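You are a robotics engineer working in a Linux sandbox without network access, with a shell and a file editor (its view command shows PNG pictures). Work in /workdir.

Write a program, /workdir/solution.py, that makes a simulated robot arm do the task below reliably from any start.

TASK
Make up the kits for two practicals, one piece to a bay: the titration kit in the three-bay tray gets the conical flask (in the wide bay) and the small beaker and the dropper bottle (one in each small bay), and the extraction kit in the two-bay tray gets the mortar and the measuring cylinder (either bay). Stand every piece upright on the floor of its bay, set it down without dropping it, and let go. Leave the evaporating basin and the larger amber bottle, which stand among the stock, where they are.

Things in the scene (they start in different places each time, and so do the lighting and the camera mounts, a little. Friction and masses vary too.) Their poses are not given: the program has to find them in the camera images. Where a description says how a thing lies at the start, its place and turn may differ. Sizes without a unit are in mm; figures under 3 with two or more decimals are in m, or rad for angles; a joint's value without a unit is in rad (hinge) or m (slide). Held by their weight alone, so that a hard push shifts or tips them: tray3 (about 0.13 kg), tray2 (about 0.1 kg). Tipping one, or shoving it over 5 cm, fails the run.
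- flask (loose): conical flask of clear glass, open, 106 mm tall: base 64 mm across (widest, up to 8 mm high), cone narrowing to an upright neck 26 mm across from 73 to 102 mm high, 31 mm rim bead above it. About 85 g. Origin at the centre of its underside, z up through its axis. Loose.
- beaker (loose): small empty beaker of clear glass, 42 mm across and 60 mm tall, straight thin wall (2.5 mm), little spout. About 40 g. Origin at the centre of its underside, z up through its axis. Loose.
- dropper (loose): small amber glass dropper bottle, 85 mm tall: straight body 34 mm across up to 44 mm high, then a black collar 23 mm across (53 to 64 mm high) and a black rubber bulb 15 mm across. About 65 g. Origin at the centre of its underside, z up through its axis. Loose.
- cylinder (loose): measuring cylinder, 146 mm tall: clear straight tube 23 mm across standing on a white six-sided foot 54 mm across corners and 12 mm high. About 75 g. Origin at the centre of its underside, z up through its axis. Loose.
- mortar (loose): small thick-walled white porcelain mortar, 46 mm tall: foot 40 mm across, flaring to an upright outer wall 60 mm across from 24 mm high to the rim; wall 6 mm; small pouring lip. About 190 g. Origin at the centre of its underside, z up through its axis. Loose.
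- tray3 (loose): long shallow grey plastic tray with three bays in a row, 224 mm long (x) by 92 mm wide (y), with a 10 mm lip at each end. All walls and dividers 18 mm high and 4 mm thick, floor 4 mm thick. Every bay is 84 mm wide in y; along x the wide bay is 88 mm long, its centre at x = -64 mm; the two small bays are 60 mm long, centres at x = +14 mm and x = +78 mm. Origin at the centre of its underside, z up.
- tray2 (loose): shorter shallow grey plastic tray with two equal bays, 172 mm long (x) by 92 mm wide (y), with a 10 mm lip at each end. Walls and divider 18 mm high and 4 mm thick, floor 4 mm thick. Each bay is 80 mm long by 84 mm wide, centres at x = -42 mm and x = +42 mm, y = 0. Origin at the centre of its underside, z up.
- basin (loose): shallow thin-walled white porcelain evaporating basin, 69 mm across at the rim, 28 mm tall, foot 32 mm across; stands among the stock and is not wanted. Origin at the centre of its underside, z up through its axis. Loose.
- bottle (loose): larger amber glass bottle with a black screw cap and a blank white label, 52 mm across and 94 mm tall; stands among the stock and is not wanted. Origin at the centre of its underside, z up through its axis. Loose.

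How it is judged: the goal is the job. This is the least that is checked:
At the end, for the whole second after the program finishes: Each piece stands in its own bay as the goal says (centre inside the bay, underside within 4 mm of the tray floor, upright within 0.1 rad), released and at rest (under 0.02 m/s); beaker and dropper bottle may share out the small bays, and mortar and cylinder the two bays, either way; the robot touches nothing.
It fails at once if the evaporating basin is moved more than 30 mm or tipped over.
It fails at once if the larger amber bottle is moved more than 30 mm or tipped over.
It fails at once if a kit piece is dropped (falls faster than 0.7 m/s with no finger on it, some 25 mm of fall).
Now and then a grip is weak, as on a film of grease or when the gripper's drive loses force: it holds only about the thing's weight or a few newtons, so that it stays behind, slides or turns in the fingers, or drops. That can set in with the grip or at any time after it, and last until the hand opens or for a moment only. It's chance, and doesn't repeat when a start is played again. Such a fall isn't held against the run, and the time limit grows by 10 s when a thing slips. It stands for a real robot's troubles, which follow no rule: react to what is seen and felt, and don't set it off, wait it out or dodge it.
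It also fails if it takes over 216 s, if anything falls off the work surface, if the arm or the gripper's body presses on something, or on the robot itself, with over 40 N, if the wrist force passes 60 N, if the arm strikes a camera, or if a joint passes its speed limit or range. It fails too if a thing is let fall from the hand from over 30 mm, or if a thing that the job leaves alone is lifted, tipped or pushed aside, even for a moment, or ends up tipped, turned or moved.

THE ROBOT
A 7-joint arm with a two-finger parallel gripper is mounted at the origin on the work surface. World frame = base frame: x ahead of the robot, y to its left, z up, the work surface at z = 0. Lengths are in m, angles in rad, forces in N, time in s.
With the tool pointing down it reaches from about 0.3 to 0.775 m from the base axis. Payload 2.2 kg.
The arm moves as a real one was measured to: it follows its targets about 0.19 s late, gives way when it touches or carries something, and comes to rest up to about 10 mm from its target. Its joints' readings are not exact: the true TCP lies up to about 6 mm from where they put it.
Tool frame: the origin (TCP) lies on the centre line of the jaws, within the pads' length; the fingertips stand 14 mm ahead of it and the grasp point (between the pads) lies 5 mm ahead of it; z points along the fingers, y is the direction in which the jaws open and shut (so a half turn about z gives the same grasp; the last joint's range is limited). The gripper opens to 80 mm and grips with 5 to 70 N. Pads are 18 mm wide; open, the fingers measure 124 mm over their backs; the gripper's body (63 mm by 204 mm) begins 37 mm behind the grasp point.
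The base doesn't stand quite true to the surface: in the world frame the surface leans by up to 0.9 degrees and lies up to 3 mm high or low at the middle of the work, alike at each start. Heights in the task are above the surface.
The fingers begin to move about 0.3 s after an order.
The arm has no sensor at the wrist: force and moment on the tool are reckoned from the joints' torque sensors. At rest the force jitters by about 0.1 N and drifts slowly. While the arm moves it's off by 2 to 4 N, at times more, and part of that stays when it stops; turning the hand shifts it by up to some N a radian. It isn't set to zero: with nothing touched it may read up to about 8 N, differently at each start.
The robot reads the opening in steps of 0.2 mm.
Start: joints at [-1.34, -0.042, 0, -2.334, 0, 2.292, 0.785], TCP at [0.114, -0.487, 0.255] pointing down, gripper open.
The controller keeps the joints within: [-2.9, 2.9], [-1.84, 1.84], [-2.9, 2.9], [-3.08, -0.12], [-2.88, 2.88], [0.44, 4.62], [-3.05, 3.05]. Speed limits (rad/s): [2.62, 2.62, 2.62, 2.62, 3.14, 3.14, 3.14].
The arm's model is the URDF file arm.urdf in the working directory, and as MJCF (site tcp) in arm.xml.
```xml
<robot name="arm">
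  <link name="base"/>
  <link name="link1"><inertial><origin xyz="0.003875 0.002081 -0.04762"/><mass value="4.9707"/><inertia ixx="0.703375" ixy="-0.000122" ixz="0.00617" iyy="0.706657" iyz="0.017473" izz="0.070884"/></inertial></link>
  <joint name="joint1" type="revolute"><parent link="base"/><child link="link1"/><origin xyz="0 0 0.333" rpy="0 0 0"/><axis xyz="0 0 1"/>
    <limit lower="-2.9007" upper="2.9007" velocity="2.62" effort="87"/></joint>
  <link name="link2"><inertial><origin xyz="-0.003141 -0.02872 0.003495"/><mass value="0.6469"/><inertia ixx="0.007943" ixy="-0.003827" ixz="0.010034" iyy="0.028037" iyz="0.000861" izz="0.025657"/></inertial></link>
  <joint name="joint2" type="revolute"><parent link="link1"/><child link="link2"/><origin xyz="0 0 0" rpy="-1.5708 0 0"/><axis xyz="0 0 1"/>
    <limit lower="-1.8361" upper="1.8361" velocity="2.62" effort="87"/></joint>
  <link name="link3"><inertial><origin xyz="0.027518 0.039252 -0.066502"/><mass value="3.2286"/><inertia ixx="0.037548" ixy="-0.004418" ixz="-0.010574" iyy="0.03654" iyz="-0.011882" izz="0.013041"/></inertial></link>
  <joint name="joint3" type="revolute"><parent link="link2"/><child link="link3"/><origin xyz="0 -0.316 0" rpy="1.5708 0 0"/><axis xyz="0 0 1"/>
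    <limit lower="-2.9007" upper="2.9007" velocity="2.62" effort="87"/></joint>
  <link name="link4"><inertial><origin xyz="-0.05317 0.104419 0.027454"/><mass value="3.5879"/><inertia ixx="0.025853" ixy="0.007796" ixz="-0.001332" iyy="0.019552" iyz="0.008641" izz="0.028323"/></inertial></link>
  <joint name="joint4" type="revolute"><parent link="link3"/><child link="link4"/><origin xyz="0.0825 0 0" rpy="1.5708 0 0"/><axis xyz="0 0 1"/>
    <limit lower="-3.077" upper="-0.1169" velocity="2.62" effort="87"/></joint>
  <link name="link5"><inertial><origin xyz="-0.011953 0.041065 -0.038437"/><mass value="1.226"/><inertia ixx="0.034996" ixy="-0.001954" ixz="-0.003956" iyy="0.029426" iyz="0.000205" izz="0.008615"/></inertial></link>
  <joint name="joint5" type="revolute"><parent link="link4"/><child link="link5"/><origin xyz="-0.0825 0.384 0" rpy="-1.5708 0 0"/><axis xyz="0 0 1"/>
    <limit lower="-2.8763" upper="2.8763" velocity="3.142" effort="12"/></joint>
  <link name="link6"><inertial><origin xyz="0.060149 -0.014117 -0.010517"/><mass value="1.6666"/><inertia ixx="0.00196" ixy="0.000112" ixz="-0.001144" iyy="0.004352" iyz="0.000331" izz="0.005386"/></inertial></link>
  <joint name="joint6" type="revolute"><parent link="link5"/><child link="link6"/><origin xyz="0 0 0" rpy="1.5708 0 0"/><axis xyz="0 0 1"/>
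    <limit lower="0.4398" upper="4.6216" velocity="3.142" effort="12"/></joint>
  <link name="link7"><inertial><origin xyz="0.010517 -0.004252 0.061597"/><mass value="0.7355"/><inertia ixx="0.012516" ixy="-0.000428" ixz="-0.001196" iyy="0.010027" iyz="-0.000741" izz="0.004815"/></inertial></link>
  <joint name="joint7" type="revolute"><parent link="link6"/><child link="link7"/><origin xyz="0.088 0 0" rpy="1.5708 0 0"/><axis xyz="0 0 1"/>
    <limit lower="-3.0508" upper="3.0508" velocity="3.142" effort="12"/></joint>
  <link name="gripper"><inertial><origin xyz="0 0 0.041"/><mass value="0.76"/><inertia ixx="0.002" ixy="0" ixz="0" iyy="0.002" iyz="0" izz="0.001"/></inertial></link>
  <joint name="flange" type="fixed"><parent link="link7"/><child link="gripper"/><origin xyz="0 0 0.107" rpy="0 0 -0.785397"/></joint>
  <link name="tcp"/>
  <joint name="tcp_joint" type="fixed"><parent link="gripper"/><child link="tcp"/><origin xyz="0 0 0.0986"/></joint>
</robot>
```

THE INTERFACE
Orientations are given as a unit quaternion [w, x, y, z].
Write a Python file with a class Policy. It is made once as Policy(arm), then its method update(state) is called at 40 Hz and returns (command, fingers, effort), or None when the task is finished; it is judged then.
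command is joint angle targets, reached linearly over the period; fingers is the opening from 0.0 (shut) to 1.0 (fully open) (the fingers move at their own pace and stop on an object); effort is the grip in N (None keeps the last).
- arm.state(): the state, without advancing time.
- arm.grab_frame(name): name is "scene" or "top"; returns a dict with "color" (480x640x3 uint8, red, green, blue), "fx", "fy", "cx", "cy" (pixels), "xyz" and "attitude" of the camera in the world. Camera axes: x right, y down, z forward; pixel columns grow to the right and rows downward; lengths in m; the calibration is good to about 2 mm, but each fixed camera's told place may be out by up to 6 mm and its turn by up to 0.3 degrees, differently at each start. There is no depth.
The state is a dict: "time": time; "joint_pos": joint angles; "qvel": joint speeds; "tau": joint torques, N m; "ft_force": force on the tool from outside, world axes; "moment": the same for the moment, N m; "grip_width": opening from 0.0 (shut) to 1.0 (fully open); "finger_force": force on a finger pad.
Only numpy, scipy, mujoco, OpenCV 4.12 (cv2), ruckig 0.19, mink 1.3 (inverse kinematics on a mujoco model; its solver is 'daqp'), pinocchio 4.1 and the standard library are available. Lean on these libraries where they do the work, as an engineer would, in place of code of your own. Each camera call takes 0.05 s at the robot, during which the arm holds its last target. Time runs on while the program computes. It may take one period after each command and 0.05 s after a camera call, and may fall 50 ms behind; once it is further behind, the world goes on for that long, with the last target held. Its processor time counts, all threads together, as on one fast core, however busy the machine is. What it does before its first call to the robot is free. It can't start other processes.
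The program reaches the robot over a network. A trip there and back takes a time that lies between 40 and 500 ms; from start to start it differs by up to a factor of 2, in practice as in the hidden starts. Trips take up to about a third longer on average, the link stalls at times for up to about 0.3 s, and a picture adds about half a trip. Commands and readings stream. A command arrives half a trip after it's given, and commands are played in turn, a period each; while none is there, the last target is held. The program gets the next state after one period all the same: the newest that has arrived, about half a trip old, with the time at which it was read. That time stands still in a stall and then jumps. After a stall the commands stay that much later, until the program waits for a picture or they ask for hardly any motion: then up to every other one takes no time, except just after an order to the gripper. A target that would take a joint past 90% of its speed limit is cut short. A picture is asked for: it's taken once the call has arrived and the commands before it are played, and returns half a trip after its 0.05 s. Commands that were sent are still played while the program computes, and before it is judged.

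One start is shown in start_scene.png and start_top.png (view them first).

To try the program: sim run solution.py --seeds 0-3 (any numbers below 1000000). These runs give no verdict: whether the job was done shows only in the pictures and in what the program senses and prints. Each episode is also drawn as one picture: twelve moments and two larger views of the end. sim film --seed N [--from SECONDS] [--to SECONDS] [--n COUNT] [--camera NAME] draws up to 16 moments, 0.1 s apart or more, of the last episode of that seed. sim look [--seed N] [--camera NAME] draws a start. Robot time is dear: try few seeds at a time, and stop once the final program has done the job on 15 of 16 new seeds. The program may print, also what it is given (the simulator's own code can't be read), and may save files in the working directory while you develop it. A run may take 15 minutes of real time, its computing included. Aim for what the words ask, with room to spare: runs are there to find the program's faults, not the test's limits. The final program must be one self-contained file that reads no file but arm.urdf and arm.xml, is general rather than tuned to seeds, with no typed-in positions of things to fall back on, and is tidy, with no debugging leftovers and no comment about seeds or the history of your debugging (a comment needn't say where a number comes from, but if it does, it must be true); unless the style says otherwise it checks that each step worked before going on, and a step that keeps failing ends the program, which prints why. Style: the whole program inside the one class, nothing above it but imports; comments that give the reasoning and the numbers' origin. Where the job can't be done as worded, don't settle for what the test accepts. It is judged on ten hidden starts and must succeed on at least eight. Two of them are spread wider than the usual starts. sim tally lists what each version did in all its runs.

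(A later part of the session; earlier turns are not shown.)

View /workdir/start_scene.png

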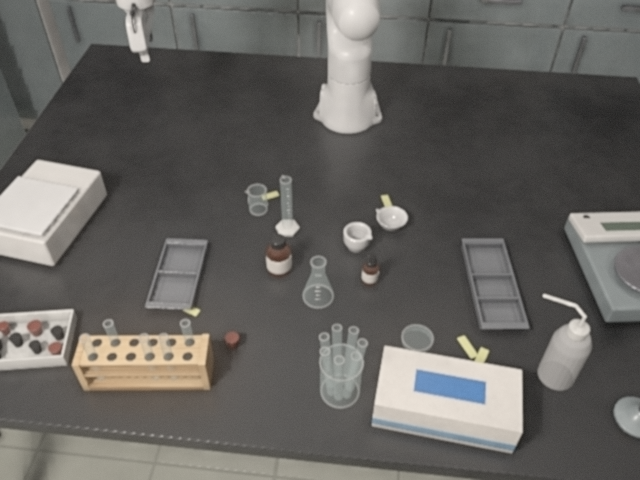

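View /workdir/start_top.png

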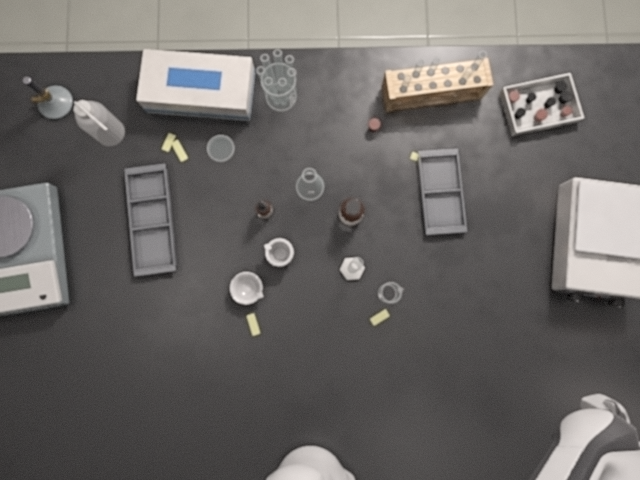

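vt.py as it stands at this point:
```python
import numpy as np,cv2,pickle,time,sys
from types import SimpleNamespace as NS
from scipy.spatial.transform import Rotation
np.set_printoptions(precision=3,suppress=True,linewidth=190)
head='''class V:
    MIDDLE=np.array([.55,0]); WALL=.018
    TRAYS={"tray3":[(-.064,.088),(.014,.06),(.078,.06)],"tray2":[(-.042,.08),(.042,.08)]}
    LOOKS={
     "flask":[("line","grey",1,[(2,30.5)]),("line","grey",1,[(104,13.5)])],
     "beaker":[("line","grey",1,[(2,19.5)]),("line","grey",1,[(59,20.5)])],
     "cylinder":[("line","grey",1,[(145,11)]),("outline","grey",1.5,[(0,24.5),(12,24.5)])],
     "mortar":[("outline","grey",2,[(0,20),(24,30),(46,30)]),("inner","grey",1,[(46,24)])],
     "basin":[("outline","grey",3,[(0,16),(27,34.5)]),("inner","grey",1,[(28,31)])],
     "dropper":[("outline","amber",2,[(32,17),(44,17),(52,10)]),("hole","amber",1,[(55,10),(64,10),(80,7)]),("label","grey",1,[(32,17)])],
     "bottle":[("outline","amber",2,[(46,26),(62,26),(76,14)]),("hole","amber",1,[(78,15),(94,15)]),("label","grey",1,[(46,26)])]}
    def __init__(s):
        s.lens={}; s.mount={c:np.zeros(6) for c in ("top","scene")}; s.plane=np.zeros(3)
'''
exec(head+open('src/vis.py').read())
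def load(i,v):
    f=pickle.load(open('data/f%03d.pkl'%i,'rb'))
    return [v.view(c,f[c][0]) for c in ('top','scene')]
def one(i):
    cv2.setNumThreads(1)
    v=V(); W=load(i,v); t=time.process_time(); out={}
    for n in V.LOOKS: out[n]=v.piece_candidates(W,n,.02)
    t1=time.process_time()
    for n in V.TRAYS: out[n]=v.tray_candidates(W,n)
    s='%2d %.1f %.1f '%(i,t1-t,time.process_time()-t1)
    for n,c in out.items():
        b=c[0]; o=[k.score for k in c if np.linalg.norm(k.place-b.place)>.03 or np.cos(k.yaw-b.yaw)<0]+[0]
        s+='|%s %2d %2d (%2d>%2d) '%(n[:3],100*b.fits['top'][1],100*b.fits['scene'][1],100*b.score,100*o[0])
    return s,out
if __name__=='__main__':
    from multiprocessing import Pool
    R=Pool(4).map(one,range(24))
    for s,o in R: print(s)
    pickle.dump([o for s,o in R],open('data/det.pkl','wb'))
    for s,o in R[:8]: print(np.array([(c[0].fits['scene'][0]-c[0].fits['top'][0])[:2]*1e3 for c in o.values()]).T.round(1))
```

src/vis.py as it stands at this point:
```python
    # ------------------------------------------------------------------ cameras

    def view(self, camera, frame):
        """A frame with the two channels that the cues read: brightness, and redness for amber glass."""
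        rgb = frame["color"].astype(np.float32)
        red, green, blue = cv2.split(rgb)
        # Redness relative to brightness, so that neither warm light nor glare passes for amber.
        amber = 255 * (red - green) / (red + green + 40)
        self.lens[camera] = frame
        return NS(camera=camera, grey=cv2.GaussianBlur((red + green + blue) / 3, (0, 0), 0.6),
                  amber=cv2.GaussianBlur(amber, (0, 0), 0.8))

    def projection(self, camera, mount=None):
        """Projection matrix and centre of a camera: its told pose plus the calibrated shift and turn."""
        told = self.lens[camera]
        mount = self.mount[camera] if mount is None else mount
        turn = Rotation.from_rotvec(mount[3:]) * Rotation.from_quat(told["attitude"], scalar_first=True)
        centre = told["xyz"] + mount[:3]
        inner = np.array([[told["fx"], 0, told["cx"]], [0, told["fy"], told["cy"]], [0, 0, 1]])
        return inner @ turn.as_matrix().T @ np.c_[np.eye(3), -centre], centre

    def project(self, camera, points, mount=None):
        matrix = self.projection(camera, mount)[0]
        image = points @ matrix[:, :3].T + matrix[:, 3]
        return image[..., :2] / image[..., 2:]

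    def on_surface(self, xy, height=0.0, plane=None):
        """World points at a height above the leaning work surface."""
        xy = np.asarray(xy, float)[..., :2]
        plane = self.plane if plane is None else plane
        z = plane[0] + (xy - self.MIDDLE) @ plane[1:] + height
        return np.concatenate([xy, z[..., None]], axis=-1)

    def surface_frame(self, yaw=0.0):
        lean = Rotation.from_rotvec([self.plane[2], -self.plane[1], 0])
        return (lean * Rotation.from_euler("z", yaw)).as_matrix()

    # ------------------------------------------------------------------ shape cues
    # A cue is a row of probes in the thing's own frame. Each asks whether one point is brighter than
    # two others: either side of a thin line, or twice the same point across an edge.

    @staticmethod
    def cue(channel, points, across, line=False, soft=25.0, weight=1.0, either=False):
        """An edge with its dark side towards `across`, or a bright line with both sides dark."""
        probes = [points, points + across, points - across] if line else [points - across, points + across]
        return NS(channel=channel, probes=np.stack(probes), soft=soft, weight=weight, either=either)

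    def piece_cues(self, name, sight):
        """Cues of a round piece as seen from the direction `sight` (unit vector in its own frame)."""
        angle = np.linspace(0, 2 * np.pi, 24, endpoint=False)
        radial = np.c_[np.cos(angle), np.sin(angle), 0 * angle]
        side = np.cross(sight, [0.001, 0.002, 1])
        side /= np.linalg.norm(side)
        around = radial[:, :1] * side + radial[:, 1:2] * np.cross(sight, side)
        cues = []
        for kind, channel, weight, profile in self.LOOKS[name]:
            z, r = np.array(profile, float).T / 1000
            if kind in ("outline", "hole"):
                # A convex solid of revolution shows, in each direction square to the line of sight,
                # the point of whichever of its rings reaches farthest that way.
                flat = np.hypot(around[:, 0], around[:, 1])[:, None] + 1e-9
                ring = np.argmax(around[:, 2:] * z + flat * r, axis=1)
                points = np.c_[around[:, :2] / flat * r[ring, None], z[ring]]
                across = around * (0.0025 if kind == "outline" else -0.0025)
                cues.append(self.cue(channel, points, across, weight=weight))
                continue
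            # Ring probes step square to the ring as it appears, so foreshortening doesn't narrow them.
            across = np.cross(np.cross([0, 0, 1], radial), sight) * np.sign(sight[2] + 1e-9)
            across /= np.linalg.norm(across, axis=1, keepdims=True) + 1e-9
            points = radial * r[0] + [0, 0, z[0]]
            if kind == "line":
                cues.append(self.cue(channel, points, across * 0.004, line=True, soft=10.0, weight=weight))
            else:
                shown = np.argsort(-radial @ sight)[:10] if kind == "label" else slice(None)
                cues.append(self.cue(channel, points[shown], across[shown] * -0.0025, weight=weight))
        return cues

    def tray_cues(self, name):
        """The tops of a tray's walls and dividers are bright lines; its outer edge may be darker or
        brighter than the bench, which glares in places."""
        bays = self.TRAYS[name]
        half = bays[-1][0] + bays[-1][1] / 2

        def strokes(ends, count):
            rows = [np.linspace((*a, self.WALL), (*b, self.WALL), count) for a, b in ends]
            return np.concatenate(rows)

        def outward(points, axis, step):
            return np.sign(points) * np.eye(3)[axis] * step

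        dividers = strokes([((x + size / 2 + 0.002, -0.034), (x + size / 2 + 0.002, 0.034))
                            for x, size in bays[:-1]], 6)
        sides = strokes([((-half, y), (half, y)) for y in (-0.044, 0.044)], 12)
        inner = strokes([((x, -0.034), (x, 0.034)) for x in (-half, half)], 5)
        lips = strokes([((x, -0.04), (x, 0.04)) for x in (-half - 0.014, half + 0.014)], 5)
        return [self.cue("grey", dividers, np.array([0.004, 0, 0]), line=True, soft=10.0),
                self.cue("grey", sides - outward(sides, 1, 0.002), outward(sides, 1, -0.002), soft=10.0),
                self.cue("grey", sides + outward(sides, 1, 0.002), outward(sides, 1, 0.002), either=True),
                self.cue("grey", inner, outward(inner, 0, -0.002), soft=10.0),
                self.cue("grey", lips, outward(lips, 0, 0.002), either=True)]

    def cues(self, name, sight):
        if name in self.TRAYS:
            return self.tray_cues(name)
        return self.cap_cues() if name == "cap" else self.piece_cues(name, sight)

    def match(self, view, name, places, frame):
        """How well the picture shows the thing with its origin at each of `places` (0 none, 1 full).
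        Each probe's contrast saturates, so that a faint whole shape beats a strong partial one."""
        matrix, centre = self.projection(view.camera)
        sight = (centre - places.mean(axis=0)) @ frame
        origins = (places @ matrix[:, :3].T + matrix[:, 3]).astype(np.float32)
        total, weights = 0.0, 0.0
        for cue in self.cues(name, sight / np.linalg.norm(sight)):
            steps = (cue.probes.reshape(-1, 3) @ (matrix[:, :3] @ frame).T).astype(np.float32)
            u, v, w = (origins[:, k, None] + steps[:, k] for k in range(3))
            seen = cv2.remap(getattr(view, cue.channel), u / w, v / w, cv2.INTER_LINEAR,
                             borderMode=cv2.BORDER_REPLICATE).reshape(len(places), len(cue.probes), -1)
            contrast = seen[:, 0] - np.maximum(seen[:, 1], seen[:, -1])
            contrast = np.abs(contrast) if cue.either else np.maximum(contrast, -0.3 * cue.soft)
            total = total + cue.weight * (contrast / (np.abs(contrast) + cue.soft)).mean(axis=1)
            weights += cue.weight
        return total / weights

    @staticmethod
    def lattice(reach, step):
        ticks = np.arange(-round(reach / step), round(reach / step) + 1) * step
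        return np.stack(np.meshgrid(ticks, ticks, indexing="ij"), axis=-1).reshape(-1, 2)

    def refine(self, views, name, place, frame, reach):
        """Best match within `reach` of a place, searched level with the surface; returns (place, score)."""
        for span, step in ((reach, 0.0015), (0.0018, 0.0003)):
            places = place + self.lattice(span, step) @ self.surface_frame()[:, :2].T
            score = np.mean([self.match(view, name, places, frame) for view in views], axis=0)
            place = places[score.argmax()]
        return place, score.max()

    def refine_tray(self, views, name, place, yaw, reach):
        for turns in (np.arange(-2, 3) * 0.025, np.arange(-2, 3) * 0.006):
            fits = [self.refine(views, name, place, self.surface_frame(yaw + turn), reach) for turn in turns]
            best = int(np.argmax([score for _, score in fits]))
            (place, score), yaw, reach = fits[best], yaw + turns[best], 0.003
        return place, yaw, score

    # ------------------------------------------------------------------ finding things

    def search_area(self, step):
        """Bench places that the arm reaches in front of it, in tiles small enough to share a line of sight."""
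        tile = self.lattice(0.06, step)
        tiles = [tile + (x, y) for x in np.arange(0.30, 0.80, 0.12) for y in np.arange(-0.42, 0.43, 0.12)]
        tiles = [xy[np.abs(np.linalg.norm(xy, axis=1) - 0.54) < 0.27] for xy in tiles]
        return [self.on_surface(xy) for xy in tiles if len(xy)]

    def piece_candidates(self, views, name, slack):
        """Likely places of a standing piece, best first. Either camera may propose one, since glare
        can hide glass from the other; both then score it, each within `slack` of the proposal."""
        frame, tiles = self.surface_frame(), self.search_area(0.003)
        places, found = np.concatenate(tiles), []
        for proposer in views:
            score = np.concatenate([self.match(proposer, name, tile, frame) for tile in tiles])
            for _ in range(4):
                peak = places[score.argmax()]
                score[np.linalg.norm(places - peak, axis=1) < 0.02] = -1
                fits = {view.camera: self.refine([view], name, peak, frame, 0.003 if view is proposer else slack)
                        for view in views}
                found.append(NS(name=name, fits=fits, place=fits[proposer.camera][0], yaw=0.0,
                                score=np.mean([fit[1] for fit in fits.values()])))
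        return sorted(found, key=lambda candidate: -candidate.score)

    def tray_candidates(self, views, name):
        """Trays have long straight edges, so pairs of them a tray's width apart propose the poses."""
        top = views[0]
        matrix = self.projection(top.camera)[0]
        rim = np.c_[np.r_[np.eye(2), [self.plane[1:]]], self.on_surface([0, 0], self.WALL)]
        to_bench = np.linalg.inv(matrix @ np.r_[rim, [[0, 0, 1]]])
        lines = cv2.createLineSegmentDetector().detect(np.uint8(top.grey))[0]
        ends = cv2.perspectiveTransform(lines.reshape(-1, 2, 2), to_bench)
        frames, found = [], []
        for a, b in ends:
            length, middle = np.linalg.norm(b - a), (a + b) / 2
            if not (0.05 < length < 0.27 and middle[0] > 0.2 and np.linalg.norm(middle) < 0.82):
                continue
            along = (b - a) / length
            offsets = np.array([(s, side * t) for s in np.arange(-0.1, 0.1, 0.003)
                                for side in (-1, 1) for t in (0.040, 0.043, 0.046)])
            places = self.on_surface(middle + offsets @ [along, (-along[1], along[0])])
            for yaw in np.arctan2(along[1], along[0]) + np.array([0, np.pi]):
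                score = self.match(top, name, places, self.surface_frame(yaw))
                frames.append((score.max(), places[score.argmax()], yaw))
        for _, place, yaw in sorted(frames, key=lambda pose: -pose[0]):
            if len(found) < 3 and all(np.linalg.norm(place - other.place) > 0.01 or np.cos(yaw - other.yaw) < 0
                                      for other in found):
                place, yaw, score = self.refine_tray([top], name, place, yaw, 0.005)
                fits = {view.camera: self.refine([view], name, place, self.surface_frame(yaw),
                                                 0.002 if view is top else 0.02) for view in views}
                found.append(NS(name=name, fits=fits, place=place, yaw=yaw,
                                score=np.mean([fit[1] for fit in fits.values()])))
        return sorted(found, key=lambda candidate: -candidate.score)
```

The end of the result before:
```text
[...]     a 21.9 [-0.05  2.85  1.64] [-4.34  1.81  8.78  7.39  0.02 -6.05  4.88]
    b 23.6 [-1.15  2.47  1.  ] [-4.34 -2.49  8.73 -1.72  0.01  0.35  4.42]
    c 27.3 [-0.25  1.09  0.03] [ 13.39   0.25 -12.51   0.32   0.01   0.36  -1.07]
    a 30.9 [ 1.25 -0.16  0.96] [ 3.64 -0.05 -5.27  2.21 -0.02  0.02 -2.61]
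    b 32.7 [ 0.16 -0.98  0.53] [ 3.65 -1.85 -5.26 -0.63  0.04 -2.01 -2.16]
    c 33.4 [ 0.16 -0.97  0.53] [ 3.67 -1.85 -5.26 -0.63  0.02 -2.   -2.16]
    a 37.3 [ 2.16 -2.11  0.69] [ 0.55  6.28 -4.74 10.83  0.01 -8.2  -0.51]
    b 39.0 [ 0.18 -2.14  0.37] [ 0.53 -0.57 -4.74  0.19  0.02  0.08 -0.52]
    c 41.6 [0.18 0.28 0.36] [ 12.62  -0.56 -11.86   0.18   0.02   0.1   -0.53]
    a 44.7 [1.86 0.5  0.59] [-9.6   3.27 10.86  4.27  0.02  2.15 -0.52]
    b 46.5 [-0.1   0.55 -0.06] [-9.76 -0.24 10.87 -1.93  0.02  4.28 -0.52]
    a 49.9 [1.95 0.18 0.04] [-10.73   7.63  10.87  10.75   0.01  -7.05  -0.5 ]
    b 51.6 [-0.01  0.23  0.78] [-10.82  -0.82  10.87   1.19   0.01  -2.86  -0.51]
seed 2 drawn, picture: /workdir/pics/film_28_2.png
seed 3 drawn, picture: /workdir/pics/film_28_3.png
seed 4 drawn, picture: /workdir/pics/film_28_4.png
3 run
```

```bash
cd /workdir; cat > cap0.py <<'E'
from vt import *
import glob,mujoco
m=mujoco.MjModel.from_xml_path('arm.xml'); d=mujoco.MjData(m)
def l6(q):
    d.qpos[:]=q; mujoco.mj_kinematics(m,d); b=d.body('link6'); return b.xpos.copy(),b.xmat.reshape(3,3).copy()
if __name__=='__main__':
  rows=[]
  for f in sorted(glob.glob('data/exp2_*'))[:3]:
    L,P,_=pickle.load(open(f,'rb'))
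    for c in ('top','scene'):
        r=[]
        for k in P[1:]:
            v=V(); v.view(c,k[c]); p,R=l6(k['q'])
            a,b=np.meshgrid(np.arange(-65,65,.5),np.arange(-65,65,.5))
            X=p+np.stack([88+b,a*0+80,a],-1)@R.T/1e3
            uv=v.project(c,X).astype(np.float32); r.append(cv2.remap(k[c]['color'],uv[...,0],uv[...,1],cv2.INTER_CUBIC)[:,:,::-1])
        rows.append(np.hstack(r))
  cv2.imwrite('pics/m1.png',np.vstack(rows))
E
python cap0.py
```

View /workdir/pics/m1.png

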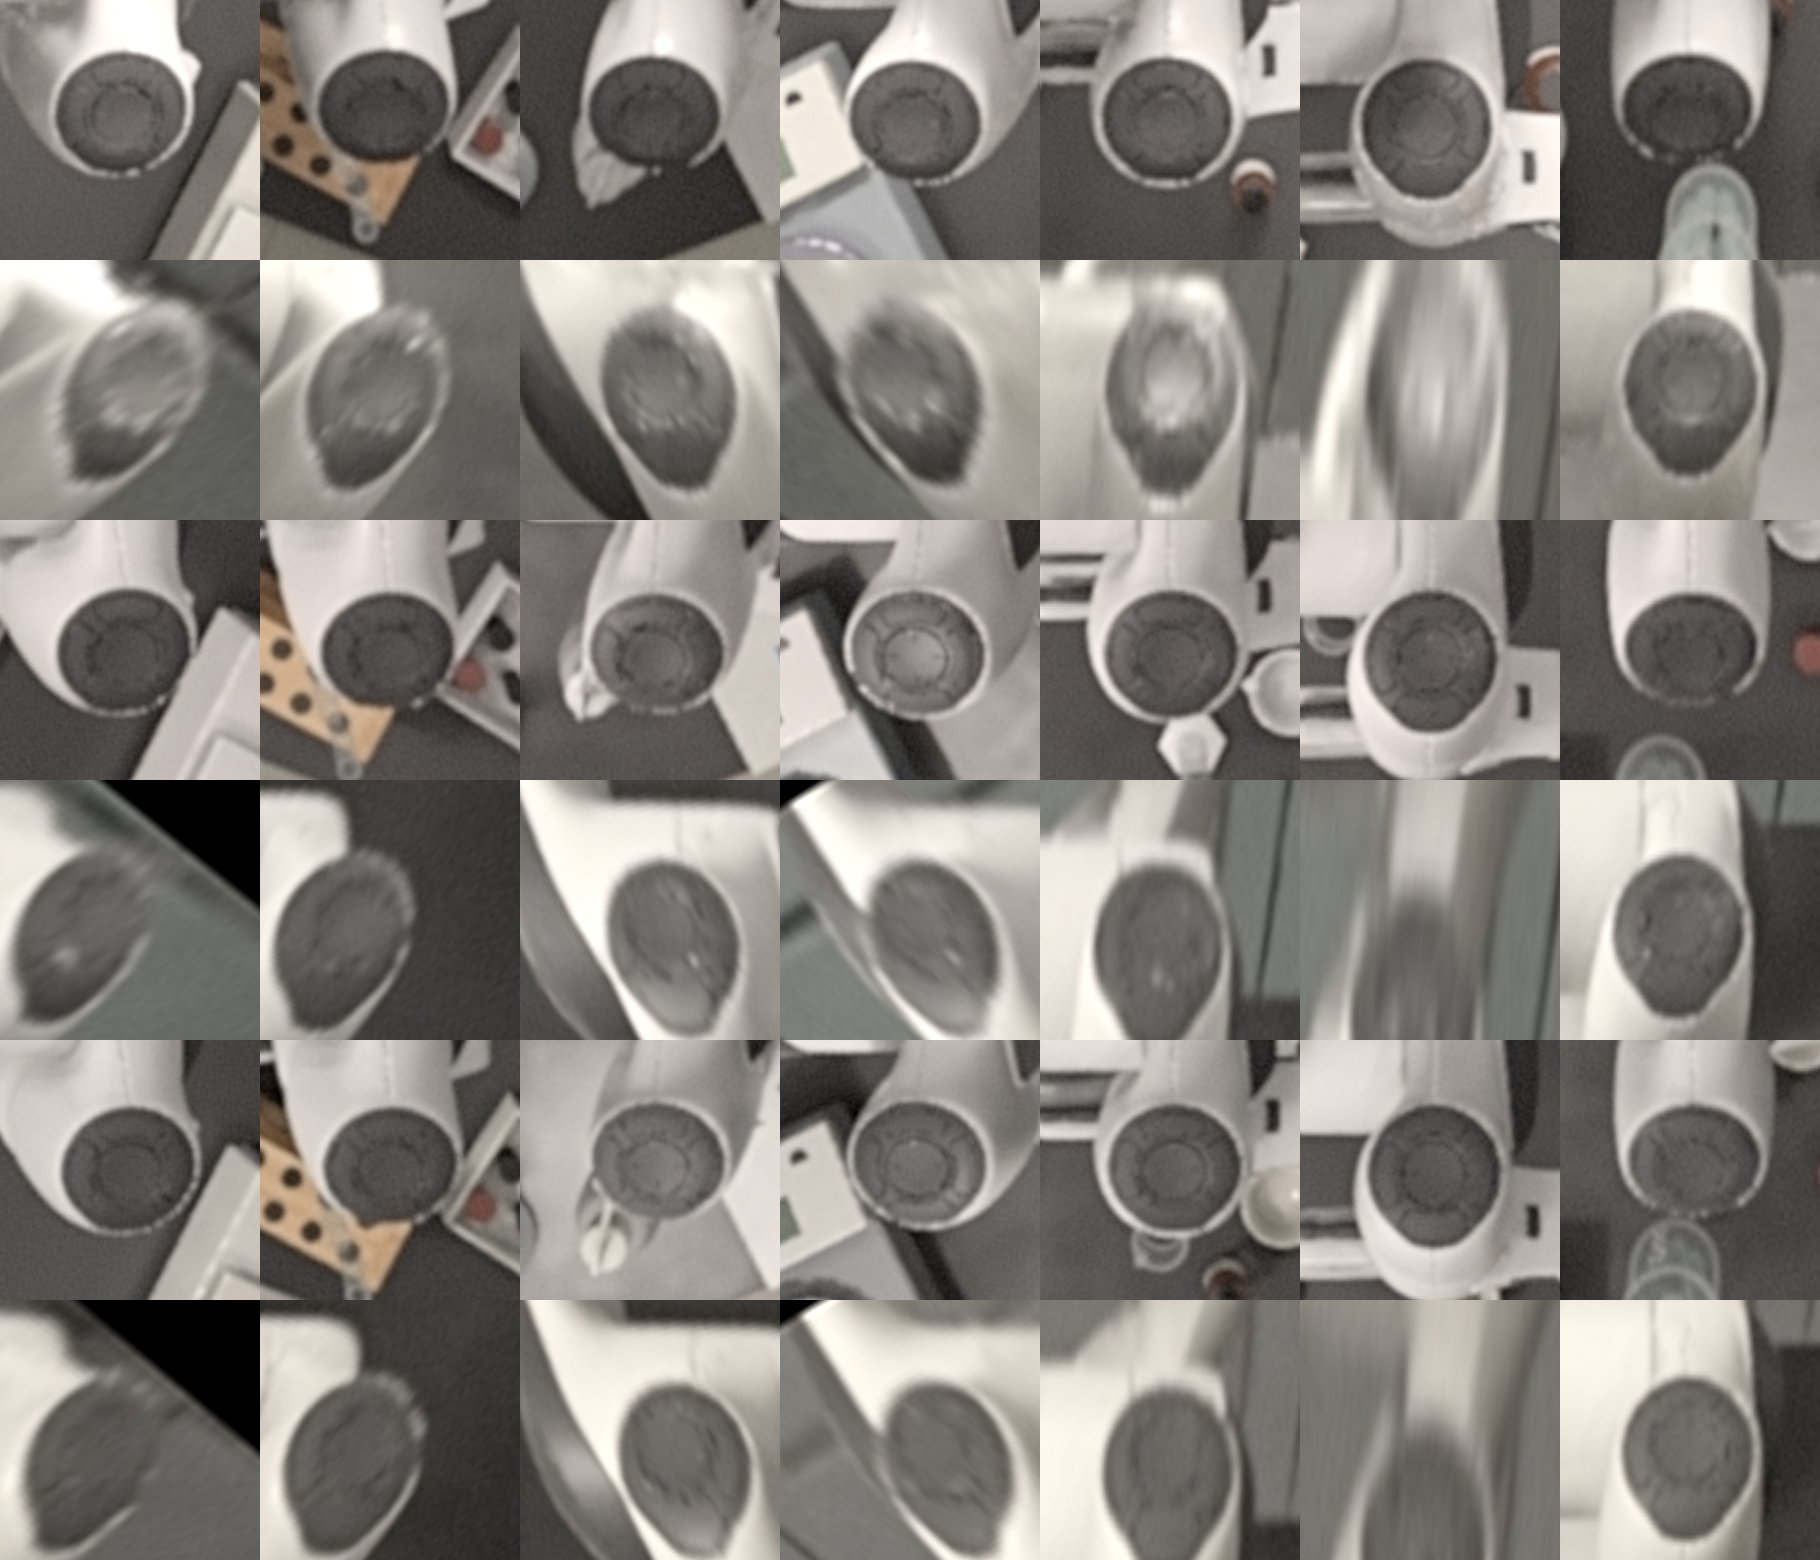

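```bash
cd /workdir; python - <<'E'
s=open('src/vis.py').read()
a=s.index('    def piece_cues'); b=s.index('    def tray_cues')
s=s[:a]+'''    def piece_cues(self, name, sight):
        """Cues of a round piece as seen from the direction `sight` (unit vector in its own frame)."""
        angle = np.linspace(0, 2 * np.pi, 24, endpoint=False)
        radial = np.c_[np.cos(angle), np.sin(angle), 0 * angle]
        side = np.cross(sight, [0.001, 0.002, 1])
        side /= np.linalg.norm(side)
        around = radial[:, :1] * side + radial[:, 1:2] * np.cross(sight, side)
        # Ring probes step square to the ring as it appears, so foreshortening doesn't narrow them.
        outward = np.cross(np.cross([0, 0, 1], radial), sight) * np.sign(sight[2] + 1e-9)
        outward /= np.linalg.norm(outward, axis=1, keepdims=True) + 1e-9
        cues = []
        for kind, channel, weight, soft, profile in self.LOOKS[name]:
            z, r = np.array(profile, float).T / 1000
            points, across = radial * r[0] + [0, 0, z[0]], outward
            if kind == "outline":
                # A convex solid of revolution shows, in each direction square to the line of sight,
                # the point of whichever of its rings reaches farthest that way.
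                flat = np.hypot(around[:, 0], around[:, 1])[:, None] + 1e-9
                ring = np.argmax(around[:, 2:] * z + flat * r, axis=1)
                points, across = np.c_[around[:, :2] / flat * r[ring, None], z[ring]], around
            elif kind == "arc":
                facing = np.argsort(-radial @ sight)[:11]
                points, across = points[facing], across[facing]
            step = 0.004 if kind == "line" else 0.0025 * np.sign(weight)
            cues.append(self.cue(channel, points, across * step, kind == "line", soft, abs(weight)))
        return cues

'''+s[b:]
s=s.replace('''        return [self.cue("grey", dividers, np.array([0.004, 0, 0]), line=True, soft=10.0),
''','''        step = np.array([0.002, 0, 0])
        return [self.cue("grey", dividers + step, step, soft=10.0),
                self.cue("grey", dividers - step, -step, soft=10.0),
''')
s=s.replace('''    def cues(self''','''    def cap_cues(self):
        """The edge of the dark cap on top of the wrist, in the frame of link 6."""
        angle = np.linspace(0, 2 * np.pi, 40, endpoint=False)[:, None] * np.arange(4)
        points = np.c_[np.cos(angle) @ self.CAP[0], np.cos(angle) @ self.CAP[1], np.sin(angle) @ self.CAP[2]] / 1000
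        inward = points.mean(axis=0) - points
        inward *= 0.002 / np.linalg.norm(inward, axis=1, keepdims=True)
        return [self.cue("grey", points, inward)]

    def cues(self''')
a=s.index('    def piece_candidates'); b=s.index('    def tray_candidates')
s=s[:a]+'''    def free_of(self, places, name, others):
        """Which places leave a standing piece room beside the other things."""
        free = np.ones(len(places), bool)
        for other in others:
            if other.name in self.TRAYS:
                local = (places - other.place) @ self.surface_frame(other.yaw)
                free &= np.any(np.abs(local[:, :2]) > self.tray_extent(other.name), axis=1)
            elif other.name != name:
                room = self.radius(name) + self.radius(other.name) - 0.01
                free &= np.linalg.norm(places - other.place, axis=1) > room
        return free

    def find_piece(self, views, name, others):
        """The best place for a standing piece anywhere in reach that the others leave free."""
        frame, tiles = self.surface_frame(), self.search_area(0.0025)
        score = np.concatenate([sum(self.match(view, name, tile, frame) for view in views) for tile in tiles])
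        places = np.concatenate(tiles)
        score[~self.free_of(places, name, others)] = -1
        place, score = self.refine(views, name, places[score.argmax()], frame, 0.003)
        return NS(name=name, place=place, yaw=0.0, score=score)

'''+s[b:]
s=s.replace('''    def tray_candidates(self, views, name):
        """Trays have long straight edges, so pairs of them a tray's width apart propose the poses."""
        top = views[0]
''','''    def find_tray(self, top, name, others):
        """Every long straight edge in the top view is tried as either side of the tray, both ways round."""
''').replace("frames, found = [], []","poses = []")
a=s.index('                frames.append(')
s=s[:a]+'''                for other in others:
                    score[np.linalg.norm(places - other.place, axis=1) < 0.088] = -1
                poses.append((score.max(), places[score.argmax()], yaw))
        poses = sorted(poses, key=lambda pose: -pose[0])[:5]
        fits = [self.refine_tray([top], name, place, yaw, 0.005) for _, place, yaw in poses]
        place, yaw, score = max(fits, key=lambda fit: fit[2], default=(np.zeros(3), 0.0, 0.0))
        return NS(name=name, place=place, yaw=yaw, score=score)

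    def tray_extent(self, name):
        """Half length, lips included, and half width."""
        x, size = self.TRAYS[name][-1]
        return np.array([x + size / 2 + 0.014, 0.046])

    def radius(self, name):
        return max(r for _, r in self.SHAPES[name]) / 1000

    def height(self, name):
        return self.SHAPES[name][-1][0] / 1000

    # ------------------------------------------------------------------ calibration

    def sight_thing(self, views, thing, slack):
        """Notes the pixel at which each camera, on its own, shows a thing that stands on the bench."""
        tray = thing.name in self.TRAYS
        height = self.WALL if tray else self.height(thing.name) / 2
        for view in views:
            place, score = self.refine([view], thing.name, thing.place, self.surface_frame(thing.yaw), slack)
            if score > self.CLEARLY_SEEN:
                # Seen aslant, a tray's outer walls blend with their tops, which shifts the fit a pixel or so.
                error = 1.5 if tray and view.camera == "scene" else 0.4
                pixel = self.project(view.camera, self.on_surface(place, height))
                self.sightings[view.camera, thing.name] = NS(pixel=pixel, height=height, error=error)

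    def sight_cap(self, view):
        """Notes where a camera shows the wrist's cap, next to where the joint readings put it."""
        origin, frame = self.link_pose(self.state["joint_pos"], "link6", "body")
        middle = frame @ [self.CAP[0][0], self.CAP[1][0], 0] / 1000
        image_axes = Rotation.from_quat(self.lens[view.camera]["attitude"], scalar_first=True).as_matrix()[:, :2]
        found = origin
        for reach, step in ((0.024, 0.001), (0.0012, 0.0002)):
            places = found + self.lattice(reach, step) @ image_axes.T
            score = self.match(view, "cap", places, frame)
            found = places[score.argmax()]
        if score.max() > self.CLEARLY_SEEN:
            pixel = self.project(view.camera, found + middle)
            self.cap_sightings.append(NS(camera=view.camera, pixel=pixel, point=origin + middle))
        return score.max()

    def calibrate(self):
        """Bundle adjustment of both camera mounts, the surface and the things on it. The sightings of
        the wrist tie it all to the frame of the joint readings, so their offset drops out as well."""
        names = [name for name in self.things if any(key[1] == name for key in self.sightings)]
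        # A priori spreads: about half the stated bounds (6 mm and 0.3 degrees for a camera, plus the
        # arm's own error; 3 mm and 0.9 degrees for the surface).
        spread = np.r_[np.tile([0.004] * 3 + [0.003] * 3, 2), 0.004, 0.008, 0.008]

        def unpack(x):
            x, xy = x[:15] * spread, x[15:].reshape(-1, 2) / 100
            return {"top": x[:6], "scene": x[6:12]}, x[12:], dict(zip(names, xy))

        def misfit(x):
            mount, plane, xy = unpack(x)
            rows = [(self.project(camera, self.on_surface(xy[name], seen.height, plane), mount[camera])
                     - seen.pixel) / seen.error for (camera, name), seen in self.sightings.items()]
            rows += [(self.project(seen.camera, seen.point, mount[seen.camera]) - seen.pixel) / 0.5
                     for seen in self.cap_sightings]
            rows = np.array(rows)
            # A stray sighting counts for less and less beyond two standard errors.
            rows /= (1 + (rows ** 2).sum(axis=1, keepdims=True) / 4) ** 0.25
            return np.r_[rows.ravel(), x[:15]]

        start = np.r_[np.r_[self.mount["top"], self.mount["scene"], self.plane] / spread,
                      np.ravel([self.things[name].place[:2] for name in names]) * 100]
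        fit = least_squares(misfit, start, diff_step=None, xtol=1e-4, ftol=1e-4)
        self.mount, self.plane, xy = unpack(fit.x)
        for name, thing in self.things.items():
            thing.place = self.on_surface(xy.get(name, thing.place))
        return fit

    def survey(self, views):
        """Finds everything. The cameras may disagree by 25 mm at first, so the top one alone finds the
        bold things; those bring the two into line, and then both together look for the faint ones."""
        self.things, self.sightings = {}, {}
        for name in self.TRAYS:
            self.things[name] = self.find_tray(views[0], name, self.things.values())
        for name in ("mortar", "cylinder", "basin", "bottle"):
            self.things[name] = self.find_piece(views[:1], name, self.things.values())
        for thing in self.things.values():
            self.sight_thing(views, thing, 0.03)
        self.calibrate()
        self.things, self.sightings = {name: self.things[name] for name in self.TRAYS}, {}
        for name in ("mortar", "cylinder", "basin", "bottle", "dropper", "flask", "beaker"):
            self.things[name] = self.find_piece(views, name, self.things.values())
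        for thing in self.things.values():
            self.sight_thing(views, thing, 0.005)
        return self.calibrate()
'''
open('src/vis.py','w').write(s)
E
cat > src/const.py <<'E'
    MIDDLE = np.array([0.55, 0.0])
    WALL = 0.018
    CLEARLY_SEEN = 0.22
    TRAYS = {"tray3": [(-0.064, 0.088), (0.014, 0.060), (0.078, 0.060)], "tray2": [(-0.042, 0.080), (0.042, 0.080)]}
    SHAPES = {
        "flask": [(0, 32), (8, 32), (73, 13), (102, 13), (106, 15.5)],
        "beaker": [(0, 21), (60, 22)],
        "dropper": [(0, 17), (44, 17), (53, 11.5), (64, 11.5), (85, 7.5)],
        "cylinder": [(0, 27), (12, 27), (13, 11.5), (146, 13)],
        "mortar": [(0, 20), (24, 30), (46, 30)],
        "basin": [(0, 16), (28, 34.5)],
        "bottle": [(0, 26), (62, 26), (76, 15), (94, 15)]}
    LOOKS = {
        "flask": [("line", "grey", 2, 8, [(2, 30.5)]), ("line", "grey", 2, 8, [(104, 13.5)]),
                  ("outline", "grey", 1, 12, [(1, 32), (8, 32), (104, 15.5)])],
        "beaker": [("line", "grey", 1, 8, [(2, 19.5)]), ("line", "grey", 1, 8, [(59, 20.5)]),
                   ("outline", "grey", 1, 12, [(1, 21.5), (59, 22.5)])],
        "cylinder": [("line", "grey", 1, 8, [(145, 11)]), ("outline", "grey", 1.5, 25, [(0, 24.5), (12, 24.5)])],
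        "mortar": [("outline", "grey", 2, 25, [(0, 20), (24, 30), (46, 30)]), ("ring", "grey", -1, 25, [(46, 24)])],
        "basin": [("outline", "grey", 3, 25, [(0, 16), (27, 34.5)]), ("ring", "grey", -1, 10, [(28, 30.5)])],
        "dropper": [("outline", "amber", 2, 10, [(37, 17), (44, 17)]), ("arc", "amber", -1, 10, [(53, 11.5)]),
                    ("arc", "grey", -1, 15, [(37, 17.5)]), ("arc", "grey", 1, 15, [(9, 17.5)]),
                    ("outline", "grey", -1, 10, [(64, 7.5), (80, 7.5)])],
        "bottle": [("outline", "amber", 2, 10, [(50, 26), (62, 26)]), ("arc", "amber", -1, 10, [(76, 15)]),
                   ("arc", "grey", -1, 15, [(50, 26.5)]), ("arc", "grey", 1, 15, [(10, 26.5)])]}
    CAP = np.array([[84, 30, 0, 0], [76, -5, -2, 0], [0, 33, 0, 0.0]])
E
cat > vt.py <<'E'
import numpy as np,cv2,pickle,time,sys,mujoco,mink,ruckig
from types import SimpleNamespace as NS
from scipy.spatial.transform import Rotation
from scipy.optimize import least_squares
np.set_printoptions(precision=2,suppress=True,linewidth=190)
exec('class V:\n'+open('src/const.py').read()+'''
    def __init__(s):
        s.lens={}; s.mount={c:np.zeros(6) for c in ("top","scene")}; s.plane=np.zeros(3); s.cap_sightings=[]
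        s.model=mujoco.MjModel.from_xml_path('arm.xml'); s.robot=mink.Configuration(s.model)
'''+open('src/vis.py').read()+open('src/motion.py').read())
def load(i,v):
    f=pickle.load(open('data/f%03d.pkl'%i,'rb'))
    return [v.view(c,f[c][0]) for c in ('top','scene')]
def one(i):
    cv2.setNumThreads(1)
    v=V(); W=load(i,v); t=time.process_time(); fit=v.survey(W)
    s='%2d %.1fs c%4.1f '%(i,time.process_time()-t,fit.cost); res={}
    for n,k in v.things.items():
        f=[v.refine([w],n,k.place,v.surface_frame(k.yaw),.004) for w in W]; res[n]=(f[1][0]-f[0][0])[:2]*1e3
        alt=0
        if n not in v.TRAYS: alt=v.find_piece(W,n,list(v.things.values())+[NS(name='basin' if n!='basin' else 'mortar',place=k.place)]).score
        else: alt=v.refine_tray(W[:1],n,k.place,k.yaw+np.pi,.005)[2]
        s+='|%s %2d %2d (%2d) '%(n[:3],100*f[0][1],100*f[1][1],100*alt)
    return s,v.things,v.mount,v.plane,res
if __name__=='__main__':
    from multiprocessing import Pool
    R=Pool(4).map(one,range(24))
    for r in R: print(r[0])
    pickle.dump(R,open('data/det.pkl','wb'))
    print('plane',np.mean([r[3] for r in R],0)*1e3,np.std([r[3] for r in R],0)*1e3)
    for n in R[0][4]:
        a=np.array([r[4][n] for r in R]); p=np.array([r[1][n].place[:2] for r in R]); print(n,np.median(a,0),a.std(0),'range',p.min(0),p.max(0),np.linalg.norm(p,axis=1).max().round(3))
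    print([round(np.cos(r[1]['tray3'].yaw),2) for r in R])
    print(sorted(round(1e3*min(np.linalg.norm(a.place-b.place) for a in r[1].values() for b in r[1].values() if a is not b)) for r in R))
E
OMP_NUM_THREADS=1 python vt.py
```

```text
 0 4.6s c 6.8 |tra 60 43 (44) |tra 57 46 (57) |mor 73 57 (24) |cyl 49 72 (16) |bas 61 58 (25) |bot 56 40 (14) |dro 48 48 (17) |fla 59 69 ( 4) |bea 41 58 ( 7) 
 1 4.2s c 8.2 |tra 61 39 (42) |tra 57 44 (57) |mor 72 55 (24) |cyl 62 30 (17) |bas 61 53 (19) |bot 50 53 (15) |dro 48 49 (15) |fla 51 66 ( 5) |bea 43 70 ( 8) 
 2 4.6s c 8.4 |tra 54 48 (44) |tra 50 46 (50) |mor 71 62 (25) |cyl 72 74 (16) |bas 60 56 (24) |bot 57 58 (14) |dro 36 39 (17) |fla 46 66 ( 4) |bea 49 64 (10) 
 3 4.4s c 4.0 |tra 59 44 (45) |tra 51 49 (51) |mor 73 54 (29) |cyl 41 68 (17) |bas 61 57 (25) |bot 56 58 (15) |dro 47 52 (18) |fla 42 62 ( 5) |bea 55 57 (10) 
 4 4.7s c 8.4 |tra 57 46 (40) |tra 56 39 (56) |mor 70 47 (29) |cyl 51 41 (14) |bas 58 54 (23) |bot 51 37 (16) |dro 44 45 (17) |fla 48 11 ( 4) |bea 40 68 (10) 
 5 4.3s c 6.1 |tra 58 46 (43) |tra 59 47 (59) |mor 70 57 (27) |cyl 39 72 (15) |bas 62 58 (23) |bot 55 53 (14) |dro 48 51 (16) |fla 51 67 ( 9) |bea 52 68 ( 9) 
 6 4.3s c 8.2 |tra 51 44 (40) |tra 64 49 (64) |mor 70 31 (27) |cyl 62 72 (18) |bas 60 35 (20) |bot 46 42 (12) |dro 48 47 (18) |fla 48 70 ( 5) |bea 42 42 ( 9) 
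 7 4.3s c 6.3 |tra 56 37 (39) |tra 54 47 (54) |mor 72 53 (26) |cyl 66 66 (18) |bas 61 55 (18) |bot 53 58 (17) |dro 47 52 (17) |fla 62 57 ( 5) |bea 55 60 ( 9) 
 8 4.1s c 5.1 |tra 60 45 (44) |tra 62 42 (62) |mor 72 48 (27) |cyl 43 64 (17) |bas 61 58 (22) |bot 58 54 (13) |dro 50 47 (16) |fla 50 65 ( 8) |bea 53 63 ( 8) 
 9 4.3s c10.2 |tra 59 50 (40) |tra 58 46 (58) |mor 69 59 (27) |cyl 42 72 (17) |bas 60 58 (24) |bot 56 57 (15) |dro 43 49 (17) |fla 43 69 ( 5) |bea 48 66 ( 9) 
10 4.4s c 8.2 |tra 61 47 (43) |tra 58 45 (58) |mor 70 58 (24) |cyl 44 70 (16) |bas 60 57 (15) |bot 54 48 (14) |dro 36 46 (16) |fla 47 53 ( 5) |bea 40 69 ( 8) 
11 4.3s c 5.8 |tra 51 42 (40) |tra 48 40 (48) |mor 69 47 (27) |cyl 66  8 (17) |bas 60 53 (22) |bot 42 50 (14) |dro 41 52 (17) |fla 44 62 ( 4) |bea 42  5 ( 6) 
12 3.9s c 7.4 |tra 53 48 (44) |tra 50 42 (50) |mor 72 53 (29) |cyl 60 70 (17) |bas 61 61 (30) |bot 57 60 (13) |dro 37 48 (16) |fla 52 60 ( 5) |bea 54 72 ( 8) 
13 4.6s c 7.1 |tra 57 40 (43) |tra 47 47 (47) |mor 69 55 (26) |cyl 42 72 (16) |bas 59 62 (26) |bot 50 55 (13) |dro 38 47 (16) |fla 43 69 ( 6) |bea 48 71 (12) 
14 3.9s c 3.7 |tra 56 42 (39) |tra 56 48 (56) |mor 72 56 (14) |cyl 64 72 (16) |bas 59 57 (18) |bot 50 55 (13) |dro 47 50 (15) |fla 53 62 ( 5) |bea 50 57 ( 8) 
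15 4.9s c 6.5 |tra 50 43 (36) |tra 56 42 (56) |mor 71 54 (23) |cyl 55 73 (17) |bas 56 58 (18) |bot 46 55 (14) |dro 44 47 (16) |fla 51 61 ( 6) |bea 48 63 ( 8) 
16 4.5s c16.3 |tra 61 47 (44) |tra 54 48 (54) |mor 72 56 (26) |cyl 42 73 (17) |bas 62 57 (21) |bot 57 43 (16) |dro 44 49 (17) |fla 44 67 ( 5) |bea 50 68 (10) 
17 4.2s c 7.4 |tra 53 48 (38) |tra 56 47 (56) |mor 70 59 (26) |cyl 42 70 (15) |bas 59 60 (24) |bot 55 55 (15) |dro 29 51 (17) |fla 48 64 ( 5) |bea 45 66 ( 8) 
18 4.4s c 6.9 |tra 49 45 (40) |tra 61 44 (61) |mor 70 38 (27) |cyl 66 57 (15) |bas 56 46 (21) |bot 52 50 (16) |dro 42 41 (16) |fla 36  2 ( 4) |bea 38  3 (10) 
19 4.9s c 8.5 |tra 46 47 (37) |tra 55 42 (55) |mor 69 60 (18) |cyl 60 73 (17) |bas 60 55 (20) |bot 52 56 (15) |dro 31 46 (20) |fla 43 65 ( 4) |bea 45 65 ( 7) 
20 4.5s c 8.5 |tra 52 42 (37) |tra 56 43 (56) |mor 71 46 (27) |cyl 45 67 (16) |bas 58 54 (22) |bot 55 56 (13) |dro 40 47 (16) |fla 44 73 ( 4) |bea 52 40 ( 7) 
21 4.8s c 5.9 |tra 50 50 (37) |tra 56 44 (56) |mor 72 60 (16) |cyl 64 62 (17) |bas 59 56 (18) |bot 51 61 (13) |dro 41 40 (16) |fla 55 69 ( 3) |bea 50 52 ( 8) 
22 4.5s c 5.6 |tra 60 38 (41) |tra 60 36 (60) |mor 73 57 (17) |cyl 66 71 (18) |bas 61 53 (31) |bot 53 55 (15) |dro 41 49 (16) |fla 58 54 ( 4) |bea 58 61 ( 9) 
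23 4.3s c 7.5 |tra 51 45 (39) |tra 53 40 (53) |mor 73 56 (26) |cyl 64 65 (17) |bas 61 55 (20) |bot 49 59 (13) |dro 39 54 (17) |fla 56 58 ( 3) |bea 49 49 ( 8) 
plane [ 0.35  0.37 -1.57] [1.4  5.73 3.5 ]
tray3 [3.   0.45] [2.03 0.94] range [ 0.36 -0.37] [0.61 0.39] 0.706
tray2 [2.1  0.15] [2.26 1.31] range [ 0.41 -0.42] [0.62 0.43] 0.687
mortar [ 1.2 -0. ] [0.97 0.39] range [ 0.45 -0.19] [0.7  0.24] 0.709
cylinder [1.35 0.3 ] [1.87 1.34] range [ 0.43 -0.17] [0.72 0.24] 0.718
basin [0.15 0.45] [1.5  0.92] range [ 0.4  -0.18] [0.78 0.15] 0.793
bottle [-3.3 -0.3] [1.29 0.76] range [ 0.4  -0.14] [0.78 0.24] 0.776
dropper [-1.5  -0.15] [1.07 0.8 ] range [ 0.41 -0.21] [0.72 0.23] 0.721
flask [-0. -0.] [0.79 0.5 ] range [ 0.44 -0.2 ] [0.68 0.22] 0.686
beaker [ 0.6 -0. ] [1.74 1.14] range [ 0.4  -0.22] [0.68 0.19] 0.704
[np.float64(1.0), np.float64(1.0), np.float64(1.0), np.float64(0.99), np.float64(1.0), np.float64(0.98), np.float64(1.0), np.float64(0.99), np.float64(1.0), np.float64(0.97), np.float64(0.99), np.float64(0.98), np.float64(0.98), np.float64(0.96), np.float64(1.0), np.float64(0.99), np.float64(0.96), np.float64(1.0), np.float64(1.0), np.float64(1.0), np.float64(0.99), np.float64(0.98), np.float64(0.98), np.float64(1.0)]
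[70, 72, 74, 80, 80, 84, 86, 88, 88, 89, 89, 90, 91, 91, 95, 97, 97, 101, 105, 111, 113, 114, 115, 120]
```

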